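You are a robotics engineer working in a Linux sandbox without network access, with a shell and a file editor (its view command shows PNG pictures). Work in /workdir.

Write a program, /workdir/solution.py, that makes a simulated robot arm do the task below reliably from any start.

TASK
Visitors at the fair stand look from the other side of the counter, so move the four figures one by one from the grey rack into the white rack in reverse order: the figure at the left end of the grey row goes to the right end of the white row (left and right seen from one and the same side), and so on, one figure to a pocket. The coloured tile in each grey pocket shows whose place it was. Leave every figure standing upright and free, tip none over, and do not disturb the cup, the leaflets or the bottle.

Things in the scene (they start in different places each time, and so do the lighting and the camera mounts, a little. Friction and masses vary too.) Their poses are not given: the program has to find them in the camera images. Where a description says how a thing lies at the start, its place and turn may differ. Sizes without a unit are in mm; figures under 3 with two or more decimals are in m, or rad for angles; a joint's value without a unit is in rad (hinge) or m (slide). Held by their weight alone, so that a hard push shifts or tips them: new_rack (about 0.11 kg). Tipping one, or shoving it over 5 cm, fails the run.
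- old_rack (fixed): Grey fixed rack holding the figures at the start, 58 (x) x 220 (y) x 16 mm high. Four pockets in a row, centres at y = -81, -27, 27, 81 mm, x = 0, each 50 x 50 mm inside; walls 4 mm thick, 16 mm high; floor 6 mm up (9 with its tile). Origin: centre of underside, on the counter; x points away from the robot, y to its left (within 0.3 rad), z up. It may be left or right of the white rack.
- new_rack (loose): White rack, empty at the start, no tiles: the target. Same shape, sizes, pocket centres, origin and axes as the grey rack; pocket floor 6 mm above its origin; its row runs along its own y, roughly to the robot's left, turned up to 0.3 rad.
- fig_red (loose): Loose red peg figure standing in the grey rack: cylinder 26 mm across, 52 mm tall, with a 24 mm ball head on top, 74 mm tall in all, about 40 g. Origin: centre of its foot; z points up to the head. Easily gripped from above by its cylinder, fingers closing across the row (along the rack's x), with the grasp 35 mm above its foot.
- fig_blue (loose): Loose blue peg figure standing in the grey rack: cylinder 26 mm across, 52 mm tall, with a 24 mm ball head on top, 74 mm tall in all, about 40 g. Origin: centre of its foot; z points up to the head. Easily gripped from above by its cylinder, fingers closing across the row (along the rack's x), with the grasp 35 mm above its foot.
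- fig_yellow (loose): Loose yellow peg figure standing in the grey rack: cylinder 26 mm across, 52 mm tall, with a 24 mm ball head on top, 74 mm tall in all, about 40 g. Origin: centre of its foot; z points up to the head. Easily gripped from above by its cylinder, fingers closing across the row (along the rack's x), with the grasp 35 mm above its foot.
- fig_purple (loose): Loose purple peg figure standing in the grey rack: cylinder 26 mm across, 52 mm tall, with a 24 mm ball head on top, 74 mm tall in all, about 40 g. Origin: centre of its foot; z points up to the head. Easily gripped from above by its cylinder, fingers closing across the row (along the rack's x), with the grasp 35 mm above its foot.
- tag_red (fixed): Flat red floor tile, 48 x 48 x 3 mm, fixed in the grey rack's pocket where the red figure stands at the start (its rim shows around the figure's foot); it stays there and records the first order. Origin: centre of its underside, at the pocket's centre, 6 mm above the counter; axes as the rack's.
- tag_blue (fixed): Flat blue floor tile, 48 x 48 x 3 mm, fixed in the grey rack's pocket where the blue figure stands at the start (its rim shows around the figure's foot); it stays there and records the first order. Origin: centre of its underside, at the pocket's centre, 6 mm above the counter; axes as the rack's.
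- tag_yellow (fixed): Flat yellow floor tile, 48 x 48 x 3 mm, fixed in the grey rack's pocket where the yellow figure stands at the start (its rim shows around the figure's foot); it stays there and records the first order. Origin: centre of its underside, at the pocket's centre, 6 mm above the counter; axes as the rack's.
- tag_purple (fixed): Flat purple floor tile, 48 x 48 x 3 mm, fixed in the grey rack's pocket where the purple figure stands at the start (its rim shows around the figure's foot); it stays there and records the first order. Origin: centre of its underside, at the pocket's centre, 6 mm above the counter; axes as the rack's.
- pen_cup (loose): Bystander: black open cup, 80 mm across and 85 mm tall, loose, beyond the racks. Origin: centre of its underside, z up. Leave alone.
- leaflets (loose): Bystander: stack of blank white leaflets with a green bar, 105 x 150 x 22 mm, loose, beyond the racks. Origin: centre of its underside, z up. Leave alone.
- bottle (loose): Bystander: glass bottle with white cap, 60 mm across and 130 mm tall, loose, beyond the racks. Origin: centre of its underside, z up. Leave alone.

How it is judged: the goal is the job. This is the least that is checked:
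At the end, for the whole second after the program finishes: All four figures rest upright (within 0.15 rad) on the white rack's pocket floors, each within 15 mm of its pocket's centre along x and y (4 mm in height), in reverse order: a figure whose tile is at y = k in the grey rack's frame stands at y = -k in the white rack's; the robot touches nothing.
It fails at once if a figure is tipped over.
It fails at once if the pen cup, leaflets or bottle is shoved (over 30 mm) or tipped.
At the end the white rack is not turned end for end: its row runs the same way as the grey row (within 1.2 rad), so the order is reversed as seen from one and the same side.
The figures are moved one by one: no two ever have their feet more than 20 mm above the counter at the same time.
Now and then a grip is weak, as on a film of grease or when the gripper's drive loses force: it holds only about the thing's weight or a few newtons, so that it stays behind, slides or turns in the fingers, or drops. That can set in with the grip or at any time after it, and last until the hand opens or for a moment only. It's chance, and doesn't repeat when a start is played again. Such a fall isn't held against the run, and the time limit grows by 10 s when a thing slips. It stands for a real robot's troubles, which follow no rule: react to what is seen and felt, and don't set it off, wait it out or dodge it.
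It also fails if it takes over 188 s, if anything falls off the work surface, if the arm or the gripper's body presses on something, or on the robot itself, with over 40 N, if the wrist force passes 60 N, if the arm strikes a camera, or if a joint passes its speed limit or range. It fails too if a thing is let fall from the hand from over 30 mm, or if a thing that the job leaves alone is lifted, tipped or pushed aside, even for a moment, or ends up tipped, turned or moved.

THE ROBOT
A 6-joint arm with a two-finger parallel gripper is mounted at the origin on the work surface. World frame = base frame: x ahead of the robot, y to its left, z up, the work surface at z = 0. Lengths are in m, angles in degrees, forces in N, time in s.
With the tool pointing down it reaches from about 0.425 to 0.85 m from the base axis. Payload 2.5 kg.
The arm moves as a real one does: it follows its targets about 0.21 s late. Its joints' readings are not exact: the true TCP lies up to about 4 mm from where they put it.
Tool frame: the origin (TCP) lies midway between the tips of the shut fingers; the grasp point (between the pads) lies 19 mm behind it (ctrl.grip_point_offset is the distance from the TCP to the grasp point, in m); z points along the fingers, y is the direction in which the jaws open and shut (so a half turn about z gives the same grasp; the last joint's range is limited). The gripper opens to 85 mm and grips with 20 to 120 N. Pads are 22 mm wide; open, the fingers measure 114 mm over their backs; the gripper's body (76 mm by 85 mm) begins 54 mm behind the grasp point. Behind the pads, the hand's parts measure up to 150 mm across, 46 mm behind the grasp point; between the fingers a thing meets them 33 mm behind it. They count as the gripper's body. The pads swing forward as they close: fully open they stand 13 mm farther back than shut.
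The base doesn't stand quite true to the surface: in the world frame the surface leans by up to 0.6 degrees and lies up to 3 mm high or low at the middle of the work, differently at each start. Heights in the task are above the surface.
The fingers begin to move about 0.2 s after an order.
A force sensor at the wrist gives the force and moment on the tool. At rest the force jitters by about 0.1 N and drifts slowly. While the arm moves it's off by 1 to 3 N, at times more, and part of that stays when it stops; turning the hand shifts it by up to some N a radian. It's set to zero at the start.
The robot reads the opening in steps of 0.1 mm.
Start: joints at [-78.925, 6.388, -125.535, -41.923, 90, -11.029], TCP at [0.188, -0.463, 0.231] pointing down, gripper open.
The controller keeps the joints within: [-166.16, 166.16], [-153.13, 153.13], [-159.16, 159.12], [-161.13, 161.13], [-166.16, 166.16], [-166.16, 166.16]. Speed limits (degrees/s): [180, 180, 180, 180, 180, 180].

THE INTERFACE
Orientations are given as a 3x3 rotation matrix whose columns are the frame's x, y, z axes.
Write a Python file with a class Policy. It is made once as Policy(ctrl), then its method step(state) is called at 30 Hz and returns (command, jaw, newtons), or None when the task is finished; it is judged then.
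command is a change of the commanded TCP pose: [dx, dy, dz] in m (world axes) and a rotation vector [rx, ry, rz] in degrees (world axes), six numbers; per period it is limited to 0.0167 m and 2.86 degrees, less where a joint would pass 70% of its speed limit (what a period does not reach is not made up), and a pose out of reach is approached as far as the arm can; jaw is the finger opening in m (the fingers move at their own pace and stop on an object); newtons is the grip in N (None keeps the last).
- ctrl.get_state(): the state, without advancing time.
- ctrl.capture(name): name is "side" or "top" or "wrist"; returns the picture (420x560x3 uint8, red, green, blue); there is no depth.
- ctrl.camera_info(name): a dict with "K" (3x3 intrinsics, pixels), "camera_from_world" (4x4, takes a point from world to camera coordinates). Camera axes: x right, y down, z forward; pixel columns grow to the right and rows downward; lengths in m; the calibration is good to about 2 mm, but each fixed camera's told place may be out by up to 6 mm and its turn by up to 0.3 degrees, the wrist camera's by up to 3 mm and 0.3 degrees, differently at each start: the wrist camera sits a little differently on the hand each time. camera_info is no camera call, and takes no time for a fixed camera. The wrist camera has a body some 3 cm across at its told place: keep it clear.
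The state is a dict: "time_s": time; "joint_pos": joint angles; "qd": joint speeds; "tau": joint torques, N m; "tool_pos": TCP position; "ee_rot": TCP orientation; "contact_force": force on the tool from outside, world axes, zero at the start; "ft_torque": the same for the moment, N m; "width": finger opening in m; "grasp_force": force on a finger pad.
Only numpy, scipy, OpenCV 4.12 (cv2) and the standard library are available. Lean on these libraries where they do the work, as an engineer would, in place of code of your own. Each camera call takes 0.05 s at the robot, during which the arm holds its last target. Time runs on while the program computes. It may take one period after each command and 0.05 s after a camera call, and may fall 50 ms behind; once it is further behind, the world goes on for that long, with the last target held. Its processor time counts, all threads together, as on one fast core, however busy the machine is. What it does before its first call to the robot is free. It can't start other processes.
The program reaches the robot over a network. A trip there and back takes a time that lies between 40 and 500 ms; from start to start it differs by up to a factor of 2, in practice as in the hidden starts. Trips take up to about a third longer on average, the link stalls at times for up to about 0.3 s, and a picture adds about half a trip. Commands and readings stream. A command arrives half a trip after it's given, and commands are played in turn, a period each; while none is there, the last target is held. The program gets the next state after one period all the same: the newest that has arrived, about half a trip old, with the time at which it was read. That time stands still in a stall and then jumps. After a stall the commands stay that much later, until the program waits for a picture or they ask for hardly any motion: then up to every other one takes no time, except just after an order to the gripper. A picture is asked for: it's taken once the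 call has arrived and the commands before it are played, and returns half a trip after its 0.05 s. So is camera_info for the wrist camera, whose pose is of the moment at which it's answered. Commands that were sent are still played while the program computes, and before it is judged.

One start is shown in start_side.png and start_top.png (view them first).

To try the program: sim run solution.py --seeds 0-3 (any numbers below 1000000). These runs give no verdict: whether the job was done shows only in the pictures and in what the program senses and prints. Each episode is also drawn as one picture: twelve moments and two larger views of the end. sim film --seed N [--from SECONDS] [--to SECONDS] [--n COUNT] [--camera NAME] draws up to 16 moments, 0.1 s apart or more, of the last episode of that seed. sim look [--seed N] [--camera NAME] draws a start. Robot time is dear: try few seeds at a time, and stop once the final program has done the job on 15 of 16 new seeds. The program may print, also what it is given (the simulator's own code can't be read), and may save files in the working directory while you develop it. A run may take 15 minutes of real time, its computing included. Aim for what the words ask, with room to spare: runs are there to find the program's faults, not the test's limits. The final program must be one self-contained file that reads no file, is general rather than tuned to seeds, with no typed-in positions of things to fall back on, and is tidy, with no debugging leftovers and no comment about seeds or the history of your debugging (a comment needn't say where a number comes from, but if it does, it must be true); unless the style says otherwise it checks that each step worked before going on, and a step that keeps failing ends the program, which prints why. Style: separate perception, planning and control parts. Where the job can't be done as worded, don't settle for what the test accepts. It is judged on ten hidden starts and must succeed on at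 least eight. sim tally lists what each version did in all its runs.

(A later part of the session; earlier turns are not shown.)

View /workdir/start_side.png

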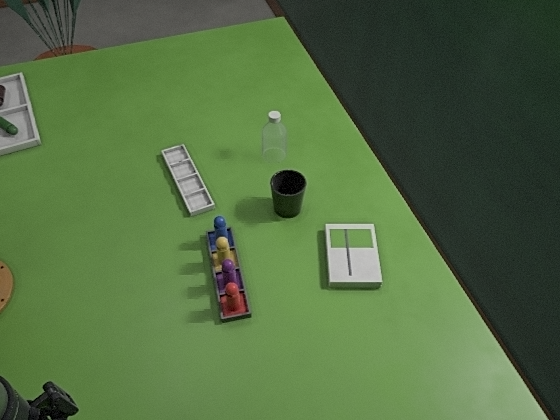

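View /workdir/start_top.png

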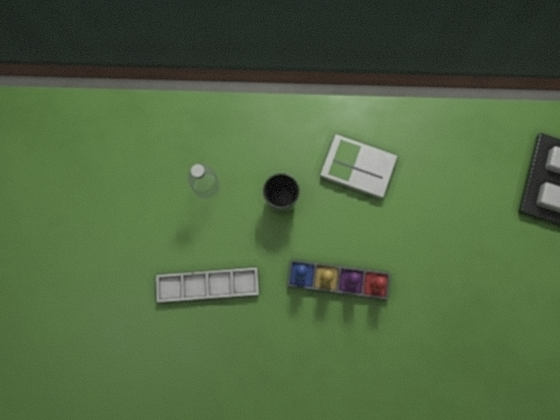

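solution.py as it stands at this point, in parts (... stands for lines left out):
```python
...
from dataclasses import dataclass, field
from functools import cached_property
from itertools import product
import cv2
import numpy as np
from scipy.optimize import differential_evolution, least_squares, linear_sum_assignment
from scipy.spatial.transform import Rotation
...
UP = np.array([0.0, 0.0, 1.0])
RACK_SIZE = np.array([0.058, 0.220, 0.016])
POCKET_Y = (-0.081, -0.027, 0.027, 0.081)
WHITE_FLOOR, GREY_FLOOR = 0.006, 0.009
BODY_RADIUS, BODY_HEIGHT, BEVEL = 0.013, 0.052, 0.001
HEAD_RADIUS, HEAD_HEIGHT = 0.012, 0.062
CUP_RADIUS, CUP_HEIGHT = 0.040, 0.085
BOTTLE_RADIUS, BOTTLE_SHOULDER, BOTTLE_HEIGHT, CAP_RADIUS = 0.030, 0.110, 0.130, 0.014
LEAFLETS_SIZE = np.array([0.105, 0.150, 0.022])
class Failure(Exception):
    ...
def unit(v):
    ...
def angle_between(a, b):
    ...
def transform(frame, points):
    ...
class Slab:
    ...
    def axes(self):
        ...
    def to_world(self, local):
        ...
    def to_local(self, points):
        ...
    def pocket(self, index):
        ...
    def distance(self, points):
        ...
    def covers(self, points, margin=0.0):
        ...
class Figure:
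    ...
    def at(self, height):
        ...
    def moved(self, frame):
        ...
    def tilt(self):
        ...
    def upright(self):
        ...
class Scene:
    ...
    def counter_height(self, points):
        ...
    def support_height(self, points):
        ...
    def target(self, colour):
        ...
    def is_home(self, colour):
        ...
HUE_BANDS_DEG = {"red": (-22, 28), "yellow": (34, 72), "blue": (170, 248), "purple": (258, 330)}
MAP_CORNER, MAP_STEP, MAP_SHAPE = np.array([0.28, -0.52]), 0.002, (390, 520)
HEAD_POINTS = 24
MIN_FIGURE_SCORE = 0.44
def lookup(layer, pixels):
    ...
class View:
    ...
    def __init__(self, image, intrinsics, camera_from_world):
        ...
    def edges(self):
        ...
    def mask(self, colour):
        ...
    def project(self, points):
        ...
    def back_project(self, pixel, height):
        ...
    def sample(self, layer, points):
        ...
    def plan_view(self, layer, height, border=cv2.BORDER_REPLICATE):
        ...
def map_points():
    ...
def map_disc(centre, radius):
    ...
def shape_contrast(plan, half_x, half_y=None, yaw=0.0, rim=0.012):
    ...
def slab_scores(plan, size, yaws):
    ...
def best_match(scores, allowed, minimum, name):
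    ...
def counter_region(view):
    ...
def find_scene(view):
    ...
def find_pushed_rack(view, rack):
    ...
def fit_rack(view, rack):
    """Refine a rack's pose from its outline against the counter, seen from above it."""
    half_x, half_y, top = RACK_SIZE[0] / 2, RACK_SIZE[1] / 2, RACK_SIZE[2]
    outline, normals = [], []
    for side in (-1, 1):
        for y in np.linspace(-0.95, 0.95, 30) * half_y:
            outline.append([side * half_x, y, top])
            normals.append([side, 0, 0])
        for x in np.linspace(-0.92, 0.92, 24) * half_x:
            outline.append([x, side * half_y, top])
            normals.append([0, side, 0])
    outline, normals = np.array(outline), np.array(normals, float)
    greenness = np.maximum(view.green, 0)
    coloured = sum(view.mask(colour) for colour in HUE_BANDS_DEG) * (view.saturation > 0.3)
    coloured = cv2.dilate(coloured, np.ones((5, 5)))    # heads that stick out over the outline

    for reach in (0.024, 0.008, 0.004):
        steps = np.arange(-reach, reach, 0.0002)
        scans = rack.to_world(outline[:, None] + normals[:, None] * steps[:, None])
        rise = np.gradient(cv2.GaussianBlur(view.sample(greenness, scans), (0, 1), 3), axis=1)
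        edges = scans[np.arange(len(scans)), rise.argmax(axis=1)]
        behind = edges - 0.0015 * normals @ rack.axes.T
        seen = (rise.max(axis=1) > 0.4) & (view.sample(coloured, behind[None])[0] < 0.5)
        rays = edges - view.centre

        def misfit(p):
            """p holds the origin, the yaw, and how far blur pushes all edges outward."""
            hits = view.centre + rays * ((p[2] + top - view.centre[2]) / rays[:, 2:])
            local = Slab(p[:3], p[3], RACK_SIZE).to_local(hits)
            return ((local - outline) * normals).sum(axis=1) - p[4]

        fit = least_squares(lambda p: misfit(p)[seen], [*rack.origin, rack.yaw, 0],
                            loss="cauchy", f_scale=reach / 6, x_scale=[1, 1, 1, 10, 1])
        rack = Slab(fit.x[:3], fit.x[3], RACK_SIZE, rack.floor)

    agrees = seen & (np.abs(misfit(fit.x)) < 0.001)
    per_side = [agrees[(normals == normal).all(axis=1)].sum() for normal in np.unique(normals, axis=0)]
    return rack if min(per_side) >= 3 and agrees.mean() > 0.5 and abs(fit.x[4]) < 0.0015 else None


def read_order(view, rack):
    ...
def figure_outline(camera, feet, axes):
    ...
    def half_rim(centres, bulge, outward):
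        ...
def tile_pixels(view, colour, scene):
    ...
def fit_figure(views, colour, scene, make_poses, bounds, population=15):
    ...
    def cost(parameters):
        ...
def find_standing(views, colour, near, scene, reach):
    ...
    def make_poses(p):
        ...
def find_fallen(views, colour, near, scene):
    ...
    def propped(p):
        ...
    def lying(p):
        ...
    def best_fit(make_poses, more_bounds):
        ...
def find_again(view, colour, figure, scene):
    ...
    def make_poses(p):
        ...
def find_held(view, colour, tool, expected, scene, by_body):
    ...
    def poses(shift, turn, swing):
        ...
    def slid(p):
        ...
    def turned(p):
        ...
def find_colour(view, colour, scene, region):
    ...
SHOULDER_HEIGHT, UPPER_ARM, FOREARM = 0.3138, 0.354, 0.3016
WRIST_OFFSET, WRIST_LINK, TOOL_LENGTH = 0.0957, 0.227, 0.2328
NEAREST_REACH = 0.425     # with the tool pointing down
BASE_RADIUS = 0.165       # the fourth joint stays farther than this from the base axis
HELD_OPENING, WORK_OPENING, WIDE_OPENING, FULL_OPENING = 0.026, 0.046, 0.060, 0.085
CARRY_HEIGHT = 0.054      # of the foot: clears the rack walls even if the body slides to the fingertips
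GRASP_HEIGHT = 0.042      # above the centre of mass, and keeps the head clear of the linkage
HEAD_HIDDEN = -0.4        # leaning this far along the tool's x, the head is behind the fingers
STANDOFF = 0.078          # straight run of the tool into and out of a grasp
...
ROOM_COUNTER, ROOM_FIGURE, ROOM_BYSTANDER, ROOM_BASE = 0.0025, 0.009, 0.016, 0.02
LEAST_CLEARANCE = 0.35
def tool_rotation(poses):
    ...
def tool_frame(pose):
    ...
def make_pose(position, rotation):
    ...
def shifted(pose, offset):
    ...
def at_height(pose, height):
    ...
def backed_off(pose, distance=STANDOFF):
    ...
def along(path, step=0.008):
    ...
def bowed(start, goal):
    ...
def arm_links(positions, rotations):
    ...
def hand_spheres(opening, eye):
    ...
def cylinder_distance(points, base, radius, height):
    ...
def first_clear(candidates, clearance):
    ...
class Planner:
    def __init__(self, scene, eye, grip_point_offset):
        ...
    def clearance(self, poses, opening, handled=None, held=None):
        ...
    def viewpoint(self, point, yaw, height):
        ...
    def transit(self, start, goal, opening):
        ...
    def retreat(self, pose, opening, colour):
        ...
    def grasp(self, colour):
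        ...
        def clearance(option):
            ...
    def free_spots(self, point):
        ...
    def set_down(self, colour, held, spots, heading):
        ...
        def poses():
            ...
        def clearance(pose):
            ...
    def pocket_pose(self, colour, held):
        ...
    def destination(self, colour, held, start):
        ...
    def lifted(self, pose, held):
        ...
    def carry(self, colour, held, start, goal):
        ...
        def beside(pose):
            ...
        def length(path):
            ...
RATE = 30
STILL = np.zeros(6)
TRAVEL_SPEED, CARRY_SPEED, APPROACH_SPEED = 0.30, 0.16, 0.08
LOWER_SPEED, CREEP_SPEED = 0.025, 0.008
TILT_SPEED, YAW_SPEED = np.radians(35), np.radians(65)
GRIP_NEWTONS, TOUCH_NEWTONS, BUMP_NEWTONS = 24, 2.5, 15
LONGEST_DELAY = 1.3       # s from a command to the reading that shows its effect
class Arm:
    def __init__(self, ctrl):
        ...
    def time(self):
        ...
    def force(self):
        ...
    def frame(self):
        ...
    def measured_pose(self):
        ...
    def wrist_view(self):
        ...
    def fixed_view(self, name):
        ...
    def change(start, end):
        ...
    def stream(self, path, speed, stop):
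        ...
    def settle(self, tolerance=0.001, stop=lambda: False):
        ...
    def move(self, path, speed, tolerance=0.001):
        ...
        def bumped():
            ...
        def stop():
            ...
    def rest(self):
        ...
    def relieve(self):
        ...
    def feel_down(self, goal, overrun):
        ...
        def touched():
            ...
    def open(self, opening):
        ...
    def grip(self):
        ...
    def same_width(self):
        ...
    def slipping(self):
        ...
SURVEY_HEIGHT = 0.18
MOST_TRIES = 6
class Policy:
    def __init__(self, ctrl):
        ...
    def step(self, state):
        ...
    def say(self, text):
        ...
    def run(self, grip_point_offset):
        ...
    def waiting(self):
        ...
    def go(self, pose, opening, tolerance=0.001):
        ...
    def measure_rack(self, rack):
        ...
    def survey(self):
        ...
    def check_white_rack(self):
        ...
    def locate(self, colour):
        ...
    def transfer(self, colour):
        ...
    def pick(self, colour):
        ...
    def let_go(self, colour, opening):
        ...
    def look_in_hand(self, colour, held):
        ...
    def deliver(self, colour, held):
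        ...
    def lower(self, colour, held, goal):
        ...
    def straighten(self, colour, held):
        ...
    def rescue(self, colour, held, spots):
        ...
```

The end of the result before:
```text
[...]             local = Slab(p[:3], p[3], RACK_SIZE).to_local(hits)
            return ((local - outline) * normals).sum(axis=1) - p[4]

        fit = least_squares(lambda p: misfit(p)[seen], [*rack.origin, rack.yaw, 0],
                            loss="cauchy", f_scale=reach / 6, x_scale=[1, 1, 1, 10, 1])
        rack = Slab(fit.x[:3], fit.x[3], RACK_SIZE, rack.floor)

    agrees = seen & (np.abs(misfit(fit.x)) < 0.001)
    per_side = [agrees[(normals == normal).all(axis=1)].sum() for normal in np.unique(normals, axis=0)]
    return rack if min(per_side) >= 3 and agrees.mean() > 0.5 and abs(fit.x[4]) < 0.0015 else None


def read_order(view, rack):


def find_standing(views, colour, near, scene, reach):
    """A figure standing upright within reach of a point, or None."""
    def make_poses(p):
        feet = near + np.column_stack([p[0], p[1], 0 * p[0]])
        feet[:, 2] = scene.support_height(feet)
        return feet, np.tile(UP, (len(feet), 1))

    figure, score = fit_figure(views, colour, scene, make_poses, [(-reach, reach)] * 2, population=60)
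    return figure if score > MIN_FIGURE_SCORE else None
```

```bash
cd /workdir && cat > dev/t20.py <<'EOF'
import sys,pickle,numpy as np,cv2
sys.path.insert(0,'/workdir')
from solution import *
np.set_printoptions(precision=4,suppress=True,linewidth=160)
L=pickle.load(open('dev/logs/703777.pkl','rb'))
V=[View(*v) for v in L['views'][:4]]
sc=find_scene(V[0]); print(sc.grey,sc.white)
ims=[]
for v,r in ((V[1],sc.white),(V[2],sc.grey)):
    r=fit_rack(v,r); print(r, v.centre)
    im=cv2.resize(L['views'][V.index(v)][0][...,::-1],None,fx=2.5,fy=2.5,interpolation=cv2.INTER_CUBIC)
    p=v.project(r.to_world(np.array([[a*.029,b*.11,.016] for a,b in ((1,1),(1,-1),(-1,-1),(-1,1))])))
    for q in p: cv2.circle(im,tuple(((q+.5)*2.5-.5).round().astype(int)),2,(0,0,255),-1)
    ims.append(im[:,400:1000])
cv2.imwrite('m.png',np.hstack(ims))
EOF
python3 dev/t20.py; sed -n 145,200p solution.py; ls dev/logs | wc -l
```

View /workdir/m.png

```text
Slab(origin=array([0.514, 0.17 , 0.   ]), yaw=np.float64(0.0), size=array([0.058, 0.22 , 0.016]), floor=0.009) Slab(origin=array([ 0.508, -0.17 ,  0.   ]), yaw=np.float64(-0.04999999999999999), size=array([0.058, 0.22 , 0.016]), floor=0.006)
Slab(origin=array([ 0.5067, -0.1684,  0.0017]), yaw=np.float64(-0.05343512144853904), size=array([0.058, 0.22 , 0.016]), floor=0.006) [ 0.4933 -0.2454  0.3235]
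Slab(origin=array([0.513 , 0.1643, 0.005 ]), yaw=np.float64(0.0054484639534745785), size=array([0.058, 0.22 , 0.016]), floor=0.009) [0.503  0.0939 0.3234]


def lookup(layer, pixels):
    return cv2.remap(layer, pixels.astype(np.float32), None, cv2.INTER_LINEAR)


class View:
    """One picture with its camera geometry and the layers derived from it."""

    def __init__(self, image, intrinsics, camera_from_world):
        self.projection = intrinsics @ camera_from_world[:3]
        self.centre = np.linalg.inv(camera_from_world)[:3, 3]
        self.rgb = cv2.GaussianBlur(image.astype(np.float32), (0, 0), 0.9)
        red, green, blue = cv2.split(self.rgb)
        self.green = green - np.maximum(red, blue)
        self.off_counter = 1 - np.clip(self.green / (green + 4) / 0.15, 0, 1)
        self.hue, self.saturation, self.value = cv2.split(cv2.cvtColor(self.rgb, cv2.COLOR_RGB2HSV))

    @cached_property
    def edges(self):
        """Edge direction as a doubled-angle vector: a fine and a broad scale summed, each at most 1 long."""
        gx, gy = (cv2.Sobel(self.rgb, cv2.CV_32F, *order, scale=1 / 8) for order in ((1, 0), (0, 1)))
        total = np.ones((1, 3))
        xx, yy, xy = (cv2.transform(a * b, total) for a, b in ((gx, gx), (gy, gy), (gx, gy)))
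        tensor = np.dstack([xx - yy, 2 * xy, xx + yy])
        strength = np.sqrt(tensor[..., 2:])
        fine = tensor[..., :2] / ((strength + 0.1) * (strength + 12))
        tensor = cv2.GaussianBlur(tensor, (0, 0), 1.3)
        return fine + tensor[..., :2] / (tensor[..., 2:] + 8)

    def mask(self, colour):
        """How well each pixel has a figure's colour, from 0 to 1."""
        low, high = HUE_BANDS_DEG[colour]
        in_band = (self.hue - low) % 360 < high - low
        vivid = np.clip((self.saturation - 0.10) / 0.10, 0, 1)
        return (in_band & (self.value > 18)) * vivid

    def project(self, points):
        pixels = points @ self.projection[:, :3].T + self.projection[:, 3]
        return pixels[..., :2] / np.maximum(pixels[..., 2:], 1e-3)

    def back_project(self, pixel, height):
        ray = np.linalg.solve(self.projection[:, :3], np.append(pixel, 1))
        return self.centre + ray * (height - self.centre[2]) / ray[2]

    def sample(self, layer, points):
        """A layer's values at the pixels of an (n, m, 3) array of points."""
        return lookup(layer, self.project(points))

    def plan_view(self, layer, height, border=cv2.BORDER_REPLICATE):
        """A layer as a map of the level plane at this height; rows are x, columns y."""
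        to_world = np.array([[0, MAP_STEP, MAP_CORNER[0]], [MAP_STEP, 0, MAP_CORNER[1]],
                             [0, 0, height], [0, 0, 1]])
        return cv2.warpPerspective(layer, self.projection @ to_world, MAP_SHAPE[::-1],
                                   flags=cv2.INTER_LINEAR | cv2.WARP_INVERSE_MAP,
                                   borderMode=border)
23
```

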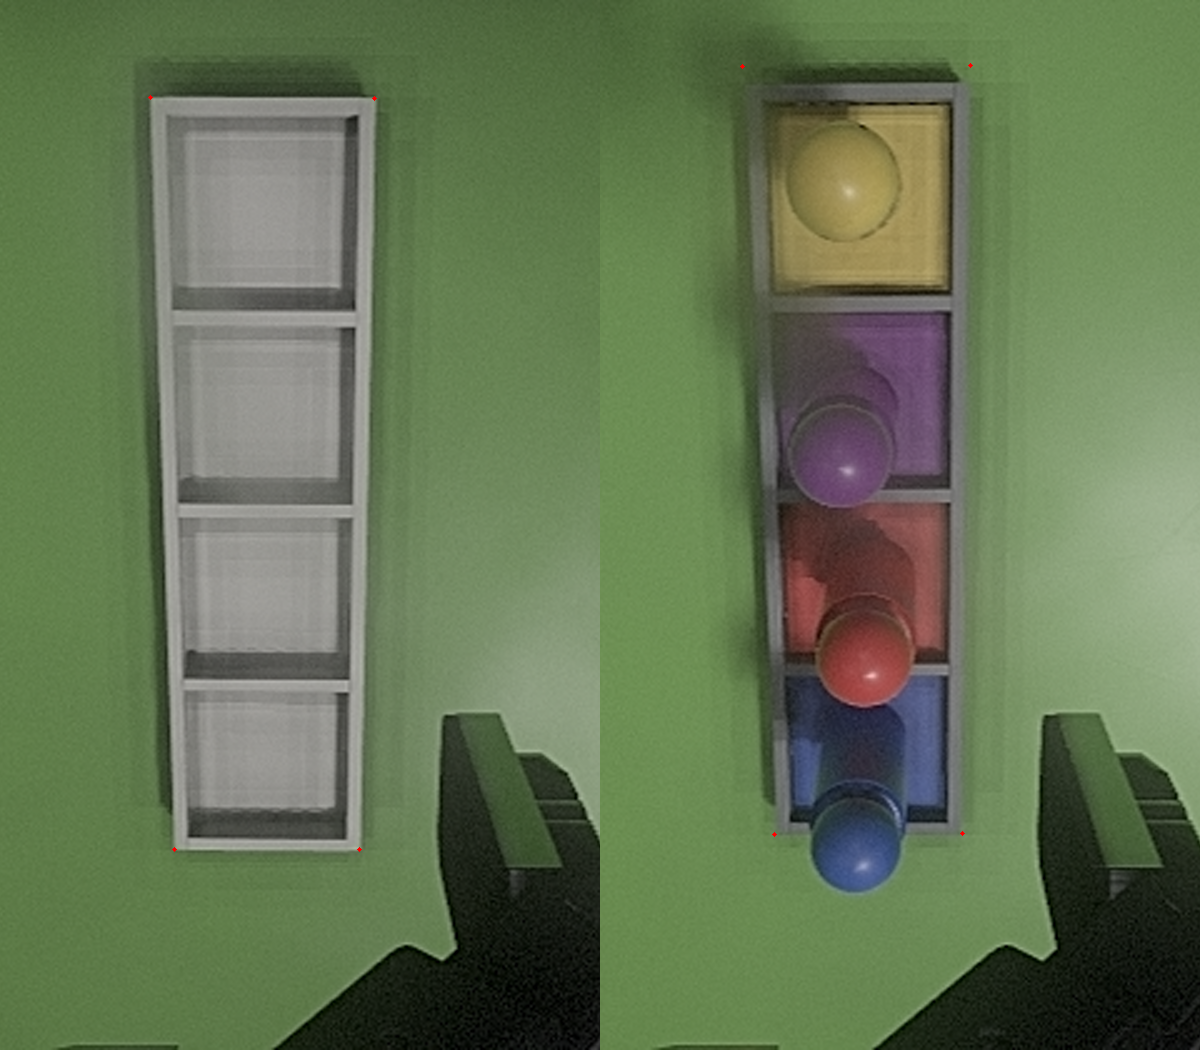

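```bash
cd /workdir && ls -la dev dev/logs | head -90; cat > dev/t21.py <<'EOF'
import sys,pickle,glob,numpy as np,cv2
sys.path.insert(0,'/workdir')
from solution import *
np.set_printoptions(precision=4,suppress=True,linewidth=160)
out=[]
for n in sorted(glob.glob('dev/logs/*.pkl')):
    L=pickle.load(open(n,'rb')); S=L['states']
    # grips: (z at close, xy), first touch z before release
    ev=[];i=0
    while i<len(S):
        if S[i][2]==0:
            j=i
            while j<len(S) and S[j][2]==0: j+=1
            if j<len(S):
                a,b=S[min(i+15,j)][0],S[j-1][0]
                zs=[s[0]['tool_pos'][2] for s in S[max(j-45,i):j]]
                ev.append((np.array(a['tool_pos']),np.array([*b['tool_pos'][:2],min(zs)]),max(s[0]['contact_force'][2] for s in S[max(j-45,i):j]),np.array(a['ee_rot'])[2,2]))
            i=j
        i+=1
    out.append((n,L['views'][:3],ev))
pickle.dump(out,open('dev/surveys.pkl','wb')); print(len(out))
EOF
python3 dev/t21.py
```

```text
dev:
total 15692
drwxr-xr-x 4 agent agent     4096 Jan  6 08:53 .
drwxr-xr-x 4 agent agent     4096 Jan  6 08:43 ..
-rw-r--r-- 1 agent agent     1709 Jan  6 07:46 a.py
-rw-r--r-- 1 agent agent    66530 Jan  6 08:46 f.py
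-rw-r--r-- 1 agent agent     2230 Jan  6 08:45 faults.py
-rw-r--r-- 1 agent agent    64222 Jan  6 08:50 logged.py
drwxr-xr-x 2 agent agent     4096 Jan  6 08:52 logs
-rw-r--r-- 1 agent agent     1228 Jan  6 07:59 logtail.py
drwxr-xr-x 2 agent agent     4096 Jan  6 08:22 looks
-rw-r--r-- 1 agent agent       81 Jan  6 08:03 mk.sh
-rw-r--r-- 1 agent agent      888 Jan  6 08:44 o.txt
-rw-r--r-- 1 agent agent  2117965 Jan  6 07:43 p0.pkl
-rw-r--r-- 1 agent agent 13463679 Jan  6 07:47 p2.pkl
-rw-r--r-- 1 agent agent     4731 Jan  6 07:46 p2.py
-rw-r--r-- 1 agent agent     3022 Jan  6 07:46 p2_tail.py
-rw-r--r-- 1 agent agent    61347 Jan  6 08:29 p3.py
-rw-r--r-- 1 agent agent    17761 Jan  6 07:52 part1.py
-rw-r--r-- 1 agent agent      691 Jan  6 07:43 probe.py
-rw-r--r-- 1 agent agent     1016 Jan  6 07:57 show.py
-rw-r--r-- 1 agent agent      289 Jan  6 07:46 t1.py
-rw-r--r-- 1 agent agent      483 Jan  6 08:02 t10.py
-rw-r--r-- 1 agent agent     1357 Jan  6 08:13 t11.py
-rw-r--r-- 1 agent agent      463 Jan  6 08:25 t12.py
-rw-r--r-- 1 agent agent     2006 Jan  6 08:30 t13.py
-rw-r--r-- 1 agent agent      814 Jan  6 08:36 t14.py
-rw-r--r-- 1 agent agent     1333 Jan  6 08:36 t15.py
-rw-r--r-- 1 agent agent      625 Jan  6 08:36 t16.py
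-rw-r--r-- 1 agent agent      699 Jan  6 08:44 t17.py
-rw-r--r-- 1 agent agent     1481 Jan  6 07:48 t2.py
-rw-r--r-- 1 agent agent      732 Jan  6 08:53 t20.py
-rw-r--r-- 1 agent agent     1254 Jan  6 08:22 t3.py
-rw-r--r-- 1 agent agent     1554 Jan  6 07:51 t4.py
-rw-r--r-- 1 agent agent      756 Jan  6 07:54 t5.py
-rw-r--r-- 1 agent agent     1424 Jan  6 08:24 t6.py
-rw-r--r-- 1 agent agent     1015 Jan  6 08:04 t7.py
-rw-r--r-- 1 agent agent     1613 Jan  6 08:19 t8.py
-rw-r--r-- 1 agent agent      869 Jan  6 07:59 t9.py
-rw-r--r-- 1 agent agent    62836 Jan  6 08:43 v18.py
-rw-r--r-- 1 agent agent    62994 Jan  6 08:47 v19.py

dev/logs:
total 428724
drwxr-xr-x 2 agent agent     4096 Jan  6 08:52 .
drwxr-xr-x 4 agent agent     4096 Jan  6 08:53 ..
-rw-r--r-- 1 agent agent 18812674 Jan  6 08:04 106056.pkl
-rw-r--r-- 1 agent agent 18397884 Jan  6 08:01 115715.pkl
-rw-r--r-- 1 agent agent   707316 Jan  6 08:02 120820.pkl
-rw-r--r-- 1 agent agent 14414751 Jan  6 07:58 195985.pkl
-rw-r--r-- 1 agent agent 22912120 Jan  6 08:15 244791.pkl
-rw-r--r-- 1 agent agent 17373389 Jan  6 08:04 303460.pkl
-rw-r--r-- 1 agent agent 16565540 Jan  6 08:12 311953.pkl
-rw-r--r-- 1 agent agent 26356581 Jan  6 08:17 383368.pkl
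-rw-r--r-- 1 agent agent 18269891 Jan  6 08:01 390848.pkl
-rw-r--r-- 1 agent agent 27738968 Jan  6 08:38 415360.pkl
-rw-r--r-- 1 agent agent 18413307 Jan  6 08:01 511151.pkl
-rw-r--r-- 1 agent agent 33015044 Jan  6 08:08 56404.pkl
-rw-r--r-- 1 agent agent 17820796 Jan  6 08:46 566299.pkl
-rw-r--r-- 1 agent agent 16186014 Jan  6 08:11 599812.pkl
-rw-r--r-- 1 agent agent 16753774 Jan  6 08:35 633783.pkl
-rw-r--r-- 1 agent agent 37829994 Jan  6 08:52 703777.pkl
-rw-r--r-- 1 agent agent 17746739 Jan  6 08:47 800853.pkl
-rw-r--r-- 1 agent agent 28041529 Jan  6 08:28 886007.pkl
-rw-r--r-- 1 agent agent 19705758 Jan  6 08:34 893665.pkl
-rw-r--r-- 1 agent agent 15548539 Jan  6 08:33 901235.pkl
-rw-r--r-- 1 agent agent   707320 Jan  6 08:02 959239.pkl
-rw-r--r-- 1 agent agent 17894506 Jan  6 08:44 963982.pkl
-rw-r--r-- 1 agent agent 17748647 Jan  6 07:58 971168.pkl
23
```

```bash
cd /workdir && cat > dev/t22.py <<'EOF'
import sys,pickle,inspect,numpy as np,cv2
sys.path.insert(0,'/workdir')
import solution as M
from solution import *
np.set_printoptions(precision=1,suppress=True,linewidth=200)
src=inspect.getsource(fit_rack)
def variant(expr,thr):
    s=src.replace('np.maximum(view.green, 0)',expr).replace('> 0.4)','> %s)'%thr); g=dict(vars(M)); exec(s,g); return g['fit_rack']
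VAR={'abs':fit_rack,
 'chroma':variant('np.maximum(view.green,0)/(view.rgb[...,1]+4)*150',0.4),
 'off':variant('(1-view.off_counter)*40',0.4),
 'log':variant('np.log(np.maximum(view.green,0)+4)*20',0.4),
 'sqrt':variant('np.sqrt(np.maximum(view.green,0))*7',0.4),
}
R={k:[] for k in VAR}
for n,views,ev in pickle.load(open('dev/surveys.pkl','rb')):
    if len(views)<3: continue
    V=[View(*v) for v in views]; sc=find_scene(V[0])
    d=[(b[2]-a[2]) for a,b,f,r in ev if f>2.5 and r<-.995 and sc.grey.covers(a,.01) and sc.white.covers(b,.01)]
    if not d: continue
    felt=np.median(d)+.003; line=f'{n[9:]:12} felt {felt*1e3:5.1f} ({len(d)})'
    for k,f in VAR.items():
        w,g=f(V[1],sc.white),f(V[2],sc.grey)
        if w and g:
            e=(w.origin[2]-g.origin[2]-felt)*1e3; R[k].append(e); line+=f' | {k} w{w.origin[2]*1e3:5.1f} g{g.origin[2]*1e3:5.1f} e{e:5.1f}'
        else: line+=f' | {k} {"FAIL":20}'
    print(line)
for k,e in R.items(): print(k,len(e),np.mean(e).round(2),np.std(e).round(2),np.abs(e).max().round(1))
EOF
python3 dev/t22.py
```

```text
115715.pkl   felt   3.0 (4) | abs w  4.5 g  0.8 e  0.7 | chroma w  4.5 g  2.0 e -0.4 | off w  4.7 g  2.8 e -1.1 | log FAIL                 | sqrt FAIL                
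195985.pkl   felt   2.1 (1) | abs w  4.5 g  1.1 e  1.2 | chroma w  4.5 g  2.2 e  0.2 | off w  4.7 g  2.8 e -0.3 | log w  4.5 g  0.8 e  1.6 | sqrt FAIL                
244791.pkl   felt  19.8 (2) | abs w -6.9 g -5.4 e-21.4 | chroma w -7.3 g -8.4 e-18.7 | off w -7.2 g -6.9 e-20.1 | log w -7.2 g -7.1 e-20.0 | sqrt w -6.9 g -7.9 e-18.8
383368.pkl   felt   2.1 (2) | abs w -1.4 g -3.6 e  0.1 | chroma w -1.5 g -4.6 e  1.0 | off w -2.2 g -4.9 e  0.6 | log w -1.9 g -4.4 e  0.4 | sqrt FAIL                
390848.pkl   felt  -1.8 (4) | abs w -4.4 g -2.4 e -0.3 | chroma w -4.6 g -3.0 e  0.2 | off w -4.5 g -2.8 e  0.0 | log w -5.2 g -2.9 e -0.5 | sqrt w -5.3 g -2.9 e -0.6
415360.pkl   felt  -0.4 (2) | abs w -6.9 g -6.6 e  0.1 | chroma w -6.6 g -6.2 e -0.1 | off w -6.7 g -6.2 e -0.2 | log w -6.8 g -6.3 e -0.1 | sqrt w -6.9 g -6.5 e -0.1
511151.pkl   felt   2.6 (3) | abs w  0.6 g -2.8 e  0.8 | chroma w  0.3 g -3.5 e  1.1 | off w  0.2 g -3.4 e  0.9 | log w -0.3 g -2.5 e -0.4 | sqrt FAIL                
56404.pkl    felt   1.7 (3) | abs w  0.1 g -2.1 e  0.5 | chroma w  0.4 g -3.0 e  1.6 | off w  0.4 g -2.3 e  0.9 | log FAIL                 | sqrt FAIL                
566299.pkl   felt  -0.5 (4) | abs w -0.9 g -1.3 e  1.0 | chroma w -0.8 g -0.8 e  0.5 | off w -0.9 g -1.0 e  0.6 | log FAIL                 | sqrt w -1.0 g  1.1 e -1.6
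703777.pkl   felt   3.0 (2) | abs w  1.7 g  5.0 e -6.3 | chroma w  1.8 g -2.7 e  1.5 | off w  1.6 g -3.0 e  1.6 | log w  1.8 g -2.0 e  0.8 | sqrt w  2.1 g -0.1 e -0.8
800853.pkl   felt  -0.7 (4) | abs w -1.0 g -1.5 e  1.2 | chroma w -0.8 g -0.8 e  0.7 | off w -0.8 g -0.7 e  0.6 | log FAIL                 | sqrt FAIL                
886007.pkl   felt   5.0 (2) | abs w -7.2 g -5.8 e -6.4 | chroma w -7.4 g -8.5 e -3.9 | off w -7.3 g -7.1 e -5.2 | log w -7.3 g -7.0 e -5.4 | sqrt w -7.2 g -7.5 e -4.8
893665.pkl   felt  -4.4 (3) | abs w -9.3 g -5.3 e  0.4 | chroma w -9.0 g -5.5 e  1.0 | off w -8.8 g -4.9 e  0.6 | log w -8.9 g -4.3 e -0.1 | sqrt FAIL                
901235.pkl   felt   3.5 (2) | abs w  0.5 g -3.7 e  0.7 | chroma w -0.1 g -3.9 e  0.2 | off w -0.2 g -3.8 e  0.1 | log w -0.0 g -3.6 e  0.1 | sqrt w -0.1 g -3.1 e -0.5
963982.pkl   felt  -0.7 (4) | abs w -1.0 g -1.4 e  1.1 | chroma w -0.8 g -0.9 e  0.8 | off w -0.9 g -0.8 e  0.6 | log FAIL                 | sqrt FAIL                
abs 15 -1.77 5.76 21.4
chroma 15 -0.95 4.9 18.7
off 15 -1.36 5.23 20.1
log 10 -2.36 6.13 20.0
sqrt 7 -3.87 6.28 18.8
```

```bash
cd /workdir && cat > dev/t23.py <<'EOF'
import sys,pickle,glob,inspect,numpy as np,cv2
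sys.path.insert(0,'/workdir')
import solution as M
from solution import *
src=inspect.getsource(fit_rack)
src=src[:src.index("    return rack if")]+"    return rack, min(per_side), agrees.mean(), fit.x[4]\n"
def variant(expr):
    g=dict(vars(M)); exec(src.replace('np.maximum(view.green, 0)',expr),g); return g['fit_rack']
VAR={'abs':variant('np.maximum(view.green, 0)'),'chroma':variant('np.maximum(view.green,0)/(view.rgb[...,1]+4)*150'),'off':variant('(1-view.off_counter)*40')}
for n in sorted(glob.glob('dev/logs/*.pkl')):
    L=pickle.load(open(n,'rb'))
    if len(L['views'])<3: continue
    sc=find_scene(View(*L['views'][0]))
    for nm,i,r in (('w',1,sc.white),('g',2,sc.grey),('end',-1,sc.white)):
        v=View(*L['views'][i])
        if v.centre[2]<.28: continue
        line=f'{n[9:15]} {nm:3}'
        for k,f in VAR.items():
            q,a,b,c=f(v,r); line+=f' | {k} {q.origin[0]*1e3:6.1f} {q.origin[1]*1e3:6.1f} {q.origin[2]*1e3:5.1f} n{a:2d} {b:.2f} {c*1e3:5.2f}'
        print(line)
EOF
python3 dev/t23.py
```

```text
106056 w   | abs  519.2  127.7  -7.1 n24 1.00  0.37 | chroma  519.2  127.7  -7.3 n24 1.00  0.65 | off  519.2  127.6  -7.3 n24 1.00  0.13
106056 g   | abs  542.2 -180.6  -5.4 n 8 0.84 -0.14 | chroma  542.6 -180.4  -8.5 n 6 0.80  0.12 | off  542.4 -180.6  -7.0 n 6 0.81 -0.62
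106056 end | abs  519.3  127.5  -6.9 n24 1.00  0.38 | chroma  519.2  127.5  -7.0 n24 1.00  0.66 | off  519.3  127.5  -7.1 n24 1.00  0.13
115715 w   | abs  406.8 -257.4   4.5 n24 1.00  0.20 | chroma  406.8 -257.4   4.5 n24 1.00  0.42 | off  406.8 -257.5   4.7 n24 1.00  0.00
115715 g   | abs  511.4  223.5   0.8 n 9 0.86  0.08 | chroma  511.2  223.2   2.0 n 9 0.84 -0.19 | off  511.2  223.0   2.8 n 9 0.86 -0.97
115715 end | abs  406.9 -257.5   4.6 n10 0.87  0.19 | chroma  406.9 -257.5   4.6 n10 0.87  0.41 | off  406.8 -257.7   4.8 n10 0.87 -0.03
195985 w   | abs  406.8 -257.4   4.5 n24 1.00  0.21 | chroma  406.8 -257.4   4.5 n24 1.00  0.41 | off  406.8 -257.5   4.7 n24 1.00  0.00
195985 g   | abs  511.4  223.3   1.1 n 9 0.86  0.02 | chroma  511.2  223.0   2.2 n 9 0.84 -0.25 | off  511.2  222.9   2.8 n 9 0.86 -1.00
195985 end | abs  456.7 -358.3 287.4 n 0 0.00  0.00 | chroma  456.8 -358.3 287.4 n 0 0.00  0.00 | off  456.8 -358.3 287.4 n 0 0.00  0.00
244791 w   | abs  519.1  127.6  -6.9 n24 1.00  0.32 | chroma  519.2  127.7  -7.3 n24 1.00  0.65 | off  519.2  127.6  -7.2 n24 1.00  0.11
244791 g   | abs  542.2 -180.7  -5.4 n 7 0.83 -0.18 | chroma  542.6 -180.4  -8.4 n 6 0.81  0.11 | off  542.4 -180.6  -6.9 n 5 0.80 -0.62
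303460 w   | abs  501.2  164.4   0.3 n24 1.00  0.34 | chroma  501.2  164.4   0.5 n24 1.00  0.56 | off  501.1  164.3   0.5 n24 1.00  0.09
303460 g   | abs  547.2 -187.3  -2.1 n10 0.87  0.14 | chroma  547.2 -187.3  -2.8 n 8 0.85  0.25 | off  547.2 -187.4  -2.3 n 8 0.85 -0.34
303460 end | abs  501.3  164.3   0.5 n24 1.00  0.35 | chroma  501.2  164.3   0.5 n24 1.00  0.59 | off  501.2  164.2   0.7 n24 1.00  0.08
311953 w   | abs  519.2  127.7  -7.1 n24 1.00  0.37 | chroma  519.2  127.7  -7.3 n24 1.00  0.66 | off  519.2  127.6  -7.2 n24 1.00  0.12
311953 g   | abs  542.3 -180.6  -6.1 n 8 0.84 -0.07 | chroma  542.6 -180.4  -8.6 n 6 0.80  0.14 | off  542.4 -180.6  -7.0 n 6 0.81 -0.61
311953 end | abs  546.3  149.1 387.3 n 0 0.00  0.00 | chroma  461.4  -19.6 387.3 n 0 0.00  0.00 | off  511.5  134.1 387.3 n 0 0.00  0.00
383368 w   | abs  625.8 -251.5  -1.4 n24 1.00  0.40 | chroma  625.8 -251.4  -1.5 n24 1.00  0.65 | off  625.7 -251.3  -2.2 n24 1.00  0.45
383368 g   | abs  630.8  277.2  -3.6 n11 0.83  0.02 | chroma  630.6  277.2  -4.6 n12 0.89  0.11 | off  630.6  277.2  -4.9 n11 0.87 -0.36
383368 end | abs  625.9 -251.2  -1.4 n10 0.87  0.35 | chroma  625.9 -251.2  -1.7 n10 0.87  0.63 | off  625.8 -251.2  -2.0 n10 0.87  0.31
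390848 w   | abs  618.7  149.7  -4.4 n24 1.00  0.38 | chroma  618.6  149.8  -4.6 n24 1.00  0.66 | off  618.6  149.7  -4.5 n24 1.00  0.17
390848 g   | abs  430.5  -73.1  -2.4 n 9 0.86  0.10 | chroma  430.5  -73.1  -3.0 n 9 0.86  0.10 | off  430.4  -73.1  -2.8 n 9 0.86 -0.37
390848 end | abs  618.6  149.6  -4.4 n10 0.87  0.34 | chroma  618.6  149.7  -4.6 n11 0.88  0.60 | off  618.6  149.6  -4.7 n10 0.87  0.16
415360 w   | abs  637.4  185.7  -6.9 n24 1.00  0.59 | chroma  637.4  185.7  -6.6 n24 1.00  0.78 | off  637.4  185.6  -6.7 n24 1.00  0.29
415360 g   | abs  431.9 -107.0  -6.6 n11 0.88  0.50 | chroma  431.9 -107.2  -6.2 n10 0.87  0.30 | off  432.0 -107.3  -6.2 n10 0.87 -0.25
415360 end | abs  637.3  185.6  -6.6 n10 0.87  0.56 | chroma  637.4  185.6  -6.7 n11 0.88  0.77 | off  637.4  185.5  -6.6 n10 0.87  0.25
511151 w   | abs  424.0 -258.7   0.6 n24 1.00  0.34 | chroma  424.0 -258.5   0.3 n24 1.00  0.68 | off  424.1 -258.5   0.2 n24 1.00  0.36
511151 g   | abs  587.7  253.3  -2.8 n12 0.89  0.07 | chroma  587.8  253.1  -3.5 n11 0.88 -0.07 | off  587.8  253.2  -3.4 n11 0.88 -0.46
511151 end | abs  424.0 -258.9   0.7 n10 0.87  0.29 | chroma  424.0 -258.9   0.6 n10 0.87  0.59 | off  424.0 -258.9   0.4 n10 0.87  0.26
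56404. w   | abs  501.2  164.4   0.1 n24 1.00  0.37 | chroma  501.1  164.4   0.4 n24 1.00  0.56 | off  501.1  164.3   0.4 n24 1.00  0.10
56404. g   | abs  547.2 -187.3  -2.1 n10 0.87  0.16 | chroma  547.2 -187.3  -3.0 n 9 0.86  0.27 | off  547.2 -187.4  -2.3 n 8 0.85 -0.33
56404. end | abs  501.8  164.5   0.3 n12 0.89  0.28 | chroma  501.8  164.5   0.6 n12 0.89  0.49 | off  501.7  164.4   0.6 n12 0.89  0.01
566299 w   | abs  473.1  -52.6  -0.9 n24 1.00  0.19 | chroma  473.1  -52.7  -0.8 n24 1.00  0.39 | off  473.1  -52.7  -0.9 n24 1.00 -0.01
566299 g   | abs  495.7  221.8  -1.3 n 9 0.83  0.22 | chroma  495.6  221.5  -0.8 n 9 0.84 -0.11 | off  495.6  221.7  -1.0 n 9 0.81 -0.73
566299 end | abs  473.2  -52.8  -0.8 n11 0.88  0.13 | chroma  473.1  -52.8  -0.6 n12 0.89  0.35 | off  473.1  -52.9  -0.6 n11 0.88 -0.11
599812 w   | abs  625.7 -251.4  -1.7 n24 1.00  0.50 | chroma  625.8 -251.4  -1.5 n24 1.00  0.65 | off  625.6 -251.3  -2.2 n24 1.00  0.45
599812 g   | abs  630.8  277.2  -3.7 n11 0.86  0.08 | chroma  630.6  277.2  -5.0 n12 0.89  0.18 | off  630.6  277.2  -5.0 n11 0.88 -0.34
599812 end | abs  625.8 -251.4  -1.7 n24 1.00  0.45 | chroma  625.8 -251.3  -1.8 n24 1.00  0.68 | off  625.6 -251.3  -2.3 n24 1.00  0.47
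633783 w   | abs  637.4  185.7  -7.0 n24 1.00  0.61 | chroma  637.4  185.7  -6.6 n24 1.00  0.78 | off  637.4  185.6  -6.7 n24 1.00  0.29
633783 g   | abs  431.9 -107.0  -6.5 n11 0.88  0.50 | chroma  431.9 -107.2  -6.1 n10 0.87  0.29 | off  432.0 -107.3  -6.1 n10 0.87 -0.25
633783 end | abs  637.6  185.2  -7.4 n10 0.87  0.73 | chroma  637.6  185.1  -6.9 n11 0.88  0.93 | off  637.6  185.0  -6.8 n10 0.87  0.35
703777 w   | abs  506.7 -168.4   1.7 n24 1.00  0.47 | chroma  506.6 -168.3   1.8 n24 1.00  0.63 | off  506.6 -168.4   1.6 n24 1.00  0.49
703777 g   | abs  513.0  164.3   5.0 n11 0.79 -0.25 | chroma  513.2  167.6  -2.7 n10 0.87  0.37 | off  513.1  167.6  -3.0 n10 0.87  0.15
703777 end | abs  506.6 -168.5   1.9 n 9 0.86  0.37 | chroma  506.6 -168.5   2.1 n 9 0.86  0.55 | off  506.5 -168.5   2.0 n10 0.87  0.30
800853 w   | abs  473.1  -52.7  -1.0 n24 1.00  0.20 | chroma  473.1  -52.7  -0.8 n24 1.00  0.39 | off  473.1  -52.7  -0.8 n24 1.00 -0.01
800853 g   | abs  495.7  221.9  -1.5 n 9 0.82  0.24 | chroma  495.5  221.7  -0.8 n 9 0.84 -0.10 | off  495.6  221.8  -0.7 n 9 0.82 -0.78
800853 end | abs  473.1  -52.7  -1.1 n11 0.88  0.17 | chroma  473.1  -52.7  -1.0 n11 0.88  0.39 | off  473.1  -52.8  -0.9 n11 0.88 -0.07
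886007 w   | abs  519.2  127.6  -7.2 n24 1.00  0.37 | chroma  519.2  127.7  -7.4 n24 1.00  0.67 | off  519.2  127.6  -7.3 n24 1.00  0.12
886007 g   | abs  542.2 -180.7  -5.8 n 8 0.84 -0.10 | chroma  542.6 -180.5  -8.5 n 7 0.81  0.13 | off  542.4 -180.7  -7.1 n 7 0.82 -0.60
886007 end | abs  519.2  127.5  -6.9 n11 0.88  0.31 | chroma  519.2  127.5  -7.1 n11 0.88  0.60 | off  519.2  127.4  -7.0 n11 0.88  0.04
893665 w   | abs  350.6  275.0  -9.3 n24 1.00  0.56 | chroma  350.7  274.9  -9.0 n24 1.00  0.61 | off  350.7  275.0  -8.8 n24 1.00  0.38
893665 g   | abs  444.0 -256.4  -5.3 n10 0.87  0.29 | chroma  444.0 -256.5  -5.5 n10 0.87  0.27 | off  444.1 -256.4  -4.9 n10 0.87 -0.21
893665 end | abs  350.6  274.9  -9.3 n10 0.87  0.50 | chroma  350.6  274.8  -8.8 n10 0.87  0.55 | off  350.7  275.0  -8.8 n10 0.87  0.36
901235 w   | abs  400.2 -141.8   0.5 n24 1.00  0.24 | chroma  400.1 -141.5  -0.1 n24 1.00  0.62 | off  400.1 -141.6  -0.2 n24 1.00  0.18
901235 g   | abs  447.8  184.6  -3.7 n 9 0.86  0.23 | chroma  447.8  184.5  -3.9 n 9 0.86  0.31 | off  447.7  184.4  -3.8 n 9 0.86 -0.15
901235 end | abs  400.2 -141.7  -0.2 n10 0.87  0.28 | chroma  400.2 -141.6  -0.4 n10 0.87  0.58 | off  400.2 -141.7  -0.1 n10 0.87  0.11
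963982 w   | abs  473.1  -52.7  -1.0 n24 1.00  0.22 | chroma  473.1  -52.7  -0.8 n24 1.00  0.40 | off  473.1  -52.7  -0.9 n24 1.00 -0.01
963982 g   | abs  495.6  221.9  -1.4 n 9 0.83  0.24 | chroma  495.5  221.6  -0.9 n 9 0.84 -0.09 | off  495.6  221.8  -0.8 n 9 0.82 -0.79
963982 end | abs  473.1  -52.7  -1.2 n11 0.88  0.20 | chroma  473.1  -52.7  -1.0 n11 0.88  0.39 | off  473.1  -52.8  -1.0 n11 0.88 -0.06
971168 w   | abs  618.6  149.7  -4.4 n24 1.00  0.37 | chroma  618.6  149.8  -4.6 n24 1.00  0.66 | off  618.6  149.7  -4.5 n24 1.00  0.16
971168 g   | abs  430.5  -73.2  -2.3 n 9 0.86  0.12 | chroma  430.4  -73.1  -2.8 n 9 0.86  0.09 | off  430.5  -73.1  -2.8 n 9 0.86 -0.34
971168 end | abs  618.6  149.6  -4.5 n24 1.00  0.36 | chroma  618.6  149.8  -5.0 n24 1.00  0.71 | off  618.6  149.7  -4.8 n24 1.00  0.22
```

```bash
cd /workdir && python3 - <<'EOF'
s=open('solution.py').read()
s=s.replace("    greenness = np.maximum(view.green, 0)\n    coloured","    greenness = np.maximum(view.green, 0) / (view.rgb[..., 1] + 4)    # a ratio, so that shadows leave no edge\n    coloured")
s=s.replace("(rise.max(axis=1) > 0.4)","(rise.max(axis=1) > 0.0027)").replace("abs(fit.x[4]) < 0.0015 else","abs(fit.x[4]) < 0.002 else")
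open('solution.py','w').write(s)
EOF
diff dev/v19.py solution.py; awk 'length>120' solution.py; python3 dev/t20.py; cp solution.py dev/v20.py; sim run solution.py --seeds 2000
```

```text
302c302
<     greenness = np.maximum(view.green, 0)
---
>     greenness = np.maximum(view.green, 0) / (view.rgb[..., 1] + 4)    # a ratio, so that shadows leave no edge
312c312
<         seen = (rise.max(axis=1) > 0.4) & (view.sample(coloured, behind[None])[0] < 0.5)
---
>         seen = (rise.max(axis=1) > 0.0027) & (view.sample(coloured, behind[None])[0] < 0.5)
327c327
<     return rack if min(per_side) >= 3 and agrees.mean() > 0.5 and abs(fit.x[4]) < 0.0015 else None
---
>     return rack if min(per_side) >= 3 and agrees.mean() > 0.5 and abs(fit.x[4]) < 0.002 else None
Slab(origin=array([0.514, 0.17 , 0.   ]), yaw=np.float64(0.0), size=array([0.058, 0.22 , 0.016]), floor=0.009) Slab(origin=array([ 0.508, -0.17 ,  0.   ]), yaw=np.float64(-0.04999999999999999), size=array([0.058, 0.22 , 0.016]), floor=0.006)
Slab(origin=array([ 0.5066, -0.1683,  0.0018]), yaw=np.float64(-0.053142926010403366), size=array([0.058, 0.22 , 0.016]), floor=0.006) [ 0.4933 -0.2454  0.3235]
Slab(origin=array([ 0.5132,  0.1676, -0.0027]), yaw=np.float64(0.005438197027787361), size=array([0.058, 0.22 , 0.016]), floor=0.009) [0.503  0.0939 0.3234]
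seed 2000: ran (92.58 s, 3.11 s of it while the program computed)
  peaks (forces smoothed over 0.04 s; joint_speed as a share of its limit): {'wrist_N': 12.89, 'joint_speed': 0.3}
  printed:
       7.5 s  grey row, right to left: yellow, purple, red, blue
      24.4 s  the yellow figure stands in its pocket
      30.5 s  the purple figure has slid down; standing it where it is
      51.2 s  the purple figure stands in its pocket
      69.3 s  the red figure stands in its pocket
      88.5 s  the blue figure stands in its pocket
      91.0 s  done: all four figures stand in the white rack in reverse order
seed 2000 drawn, picture: /workdir/pics/film_60_2000.png
1 run
```

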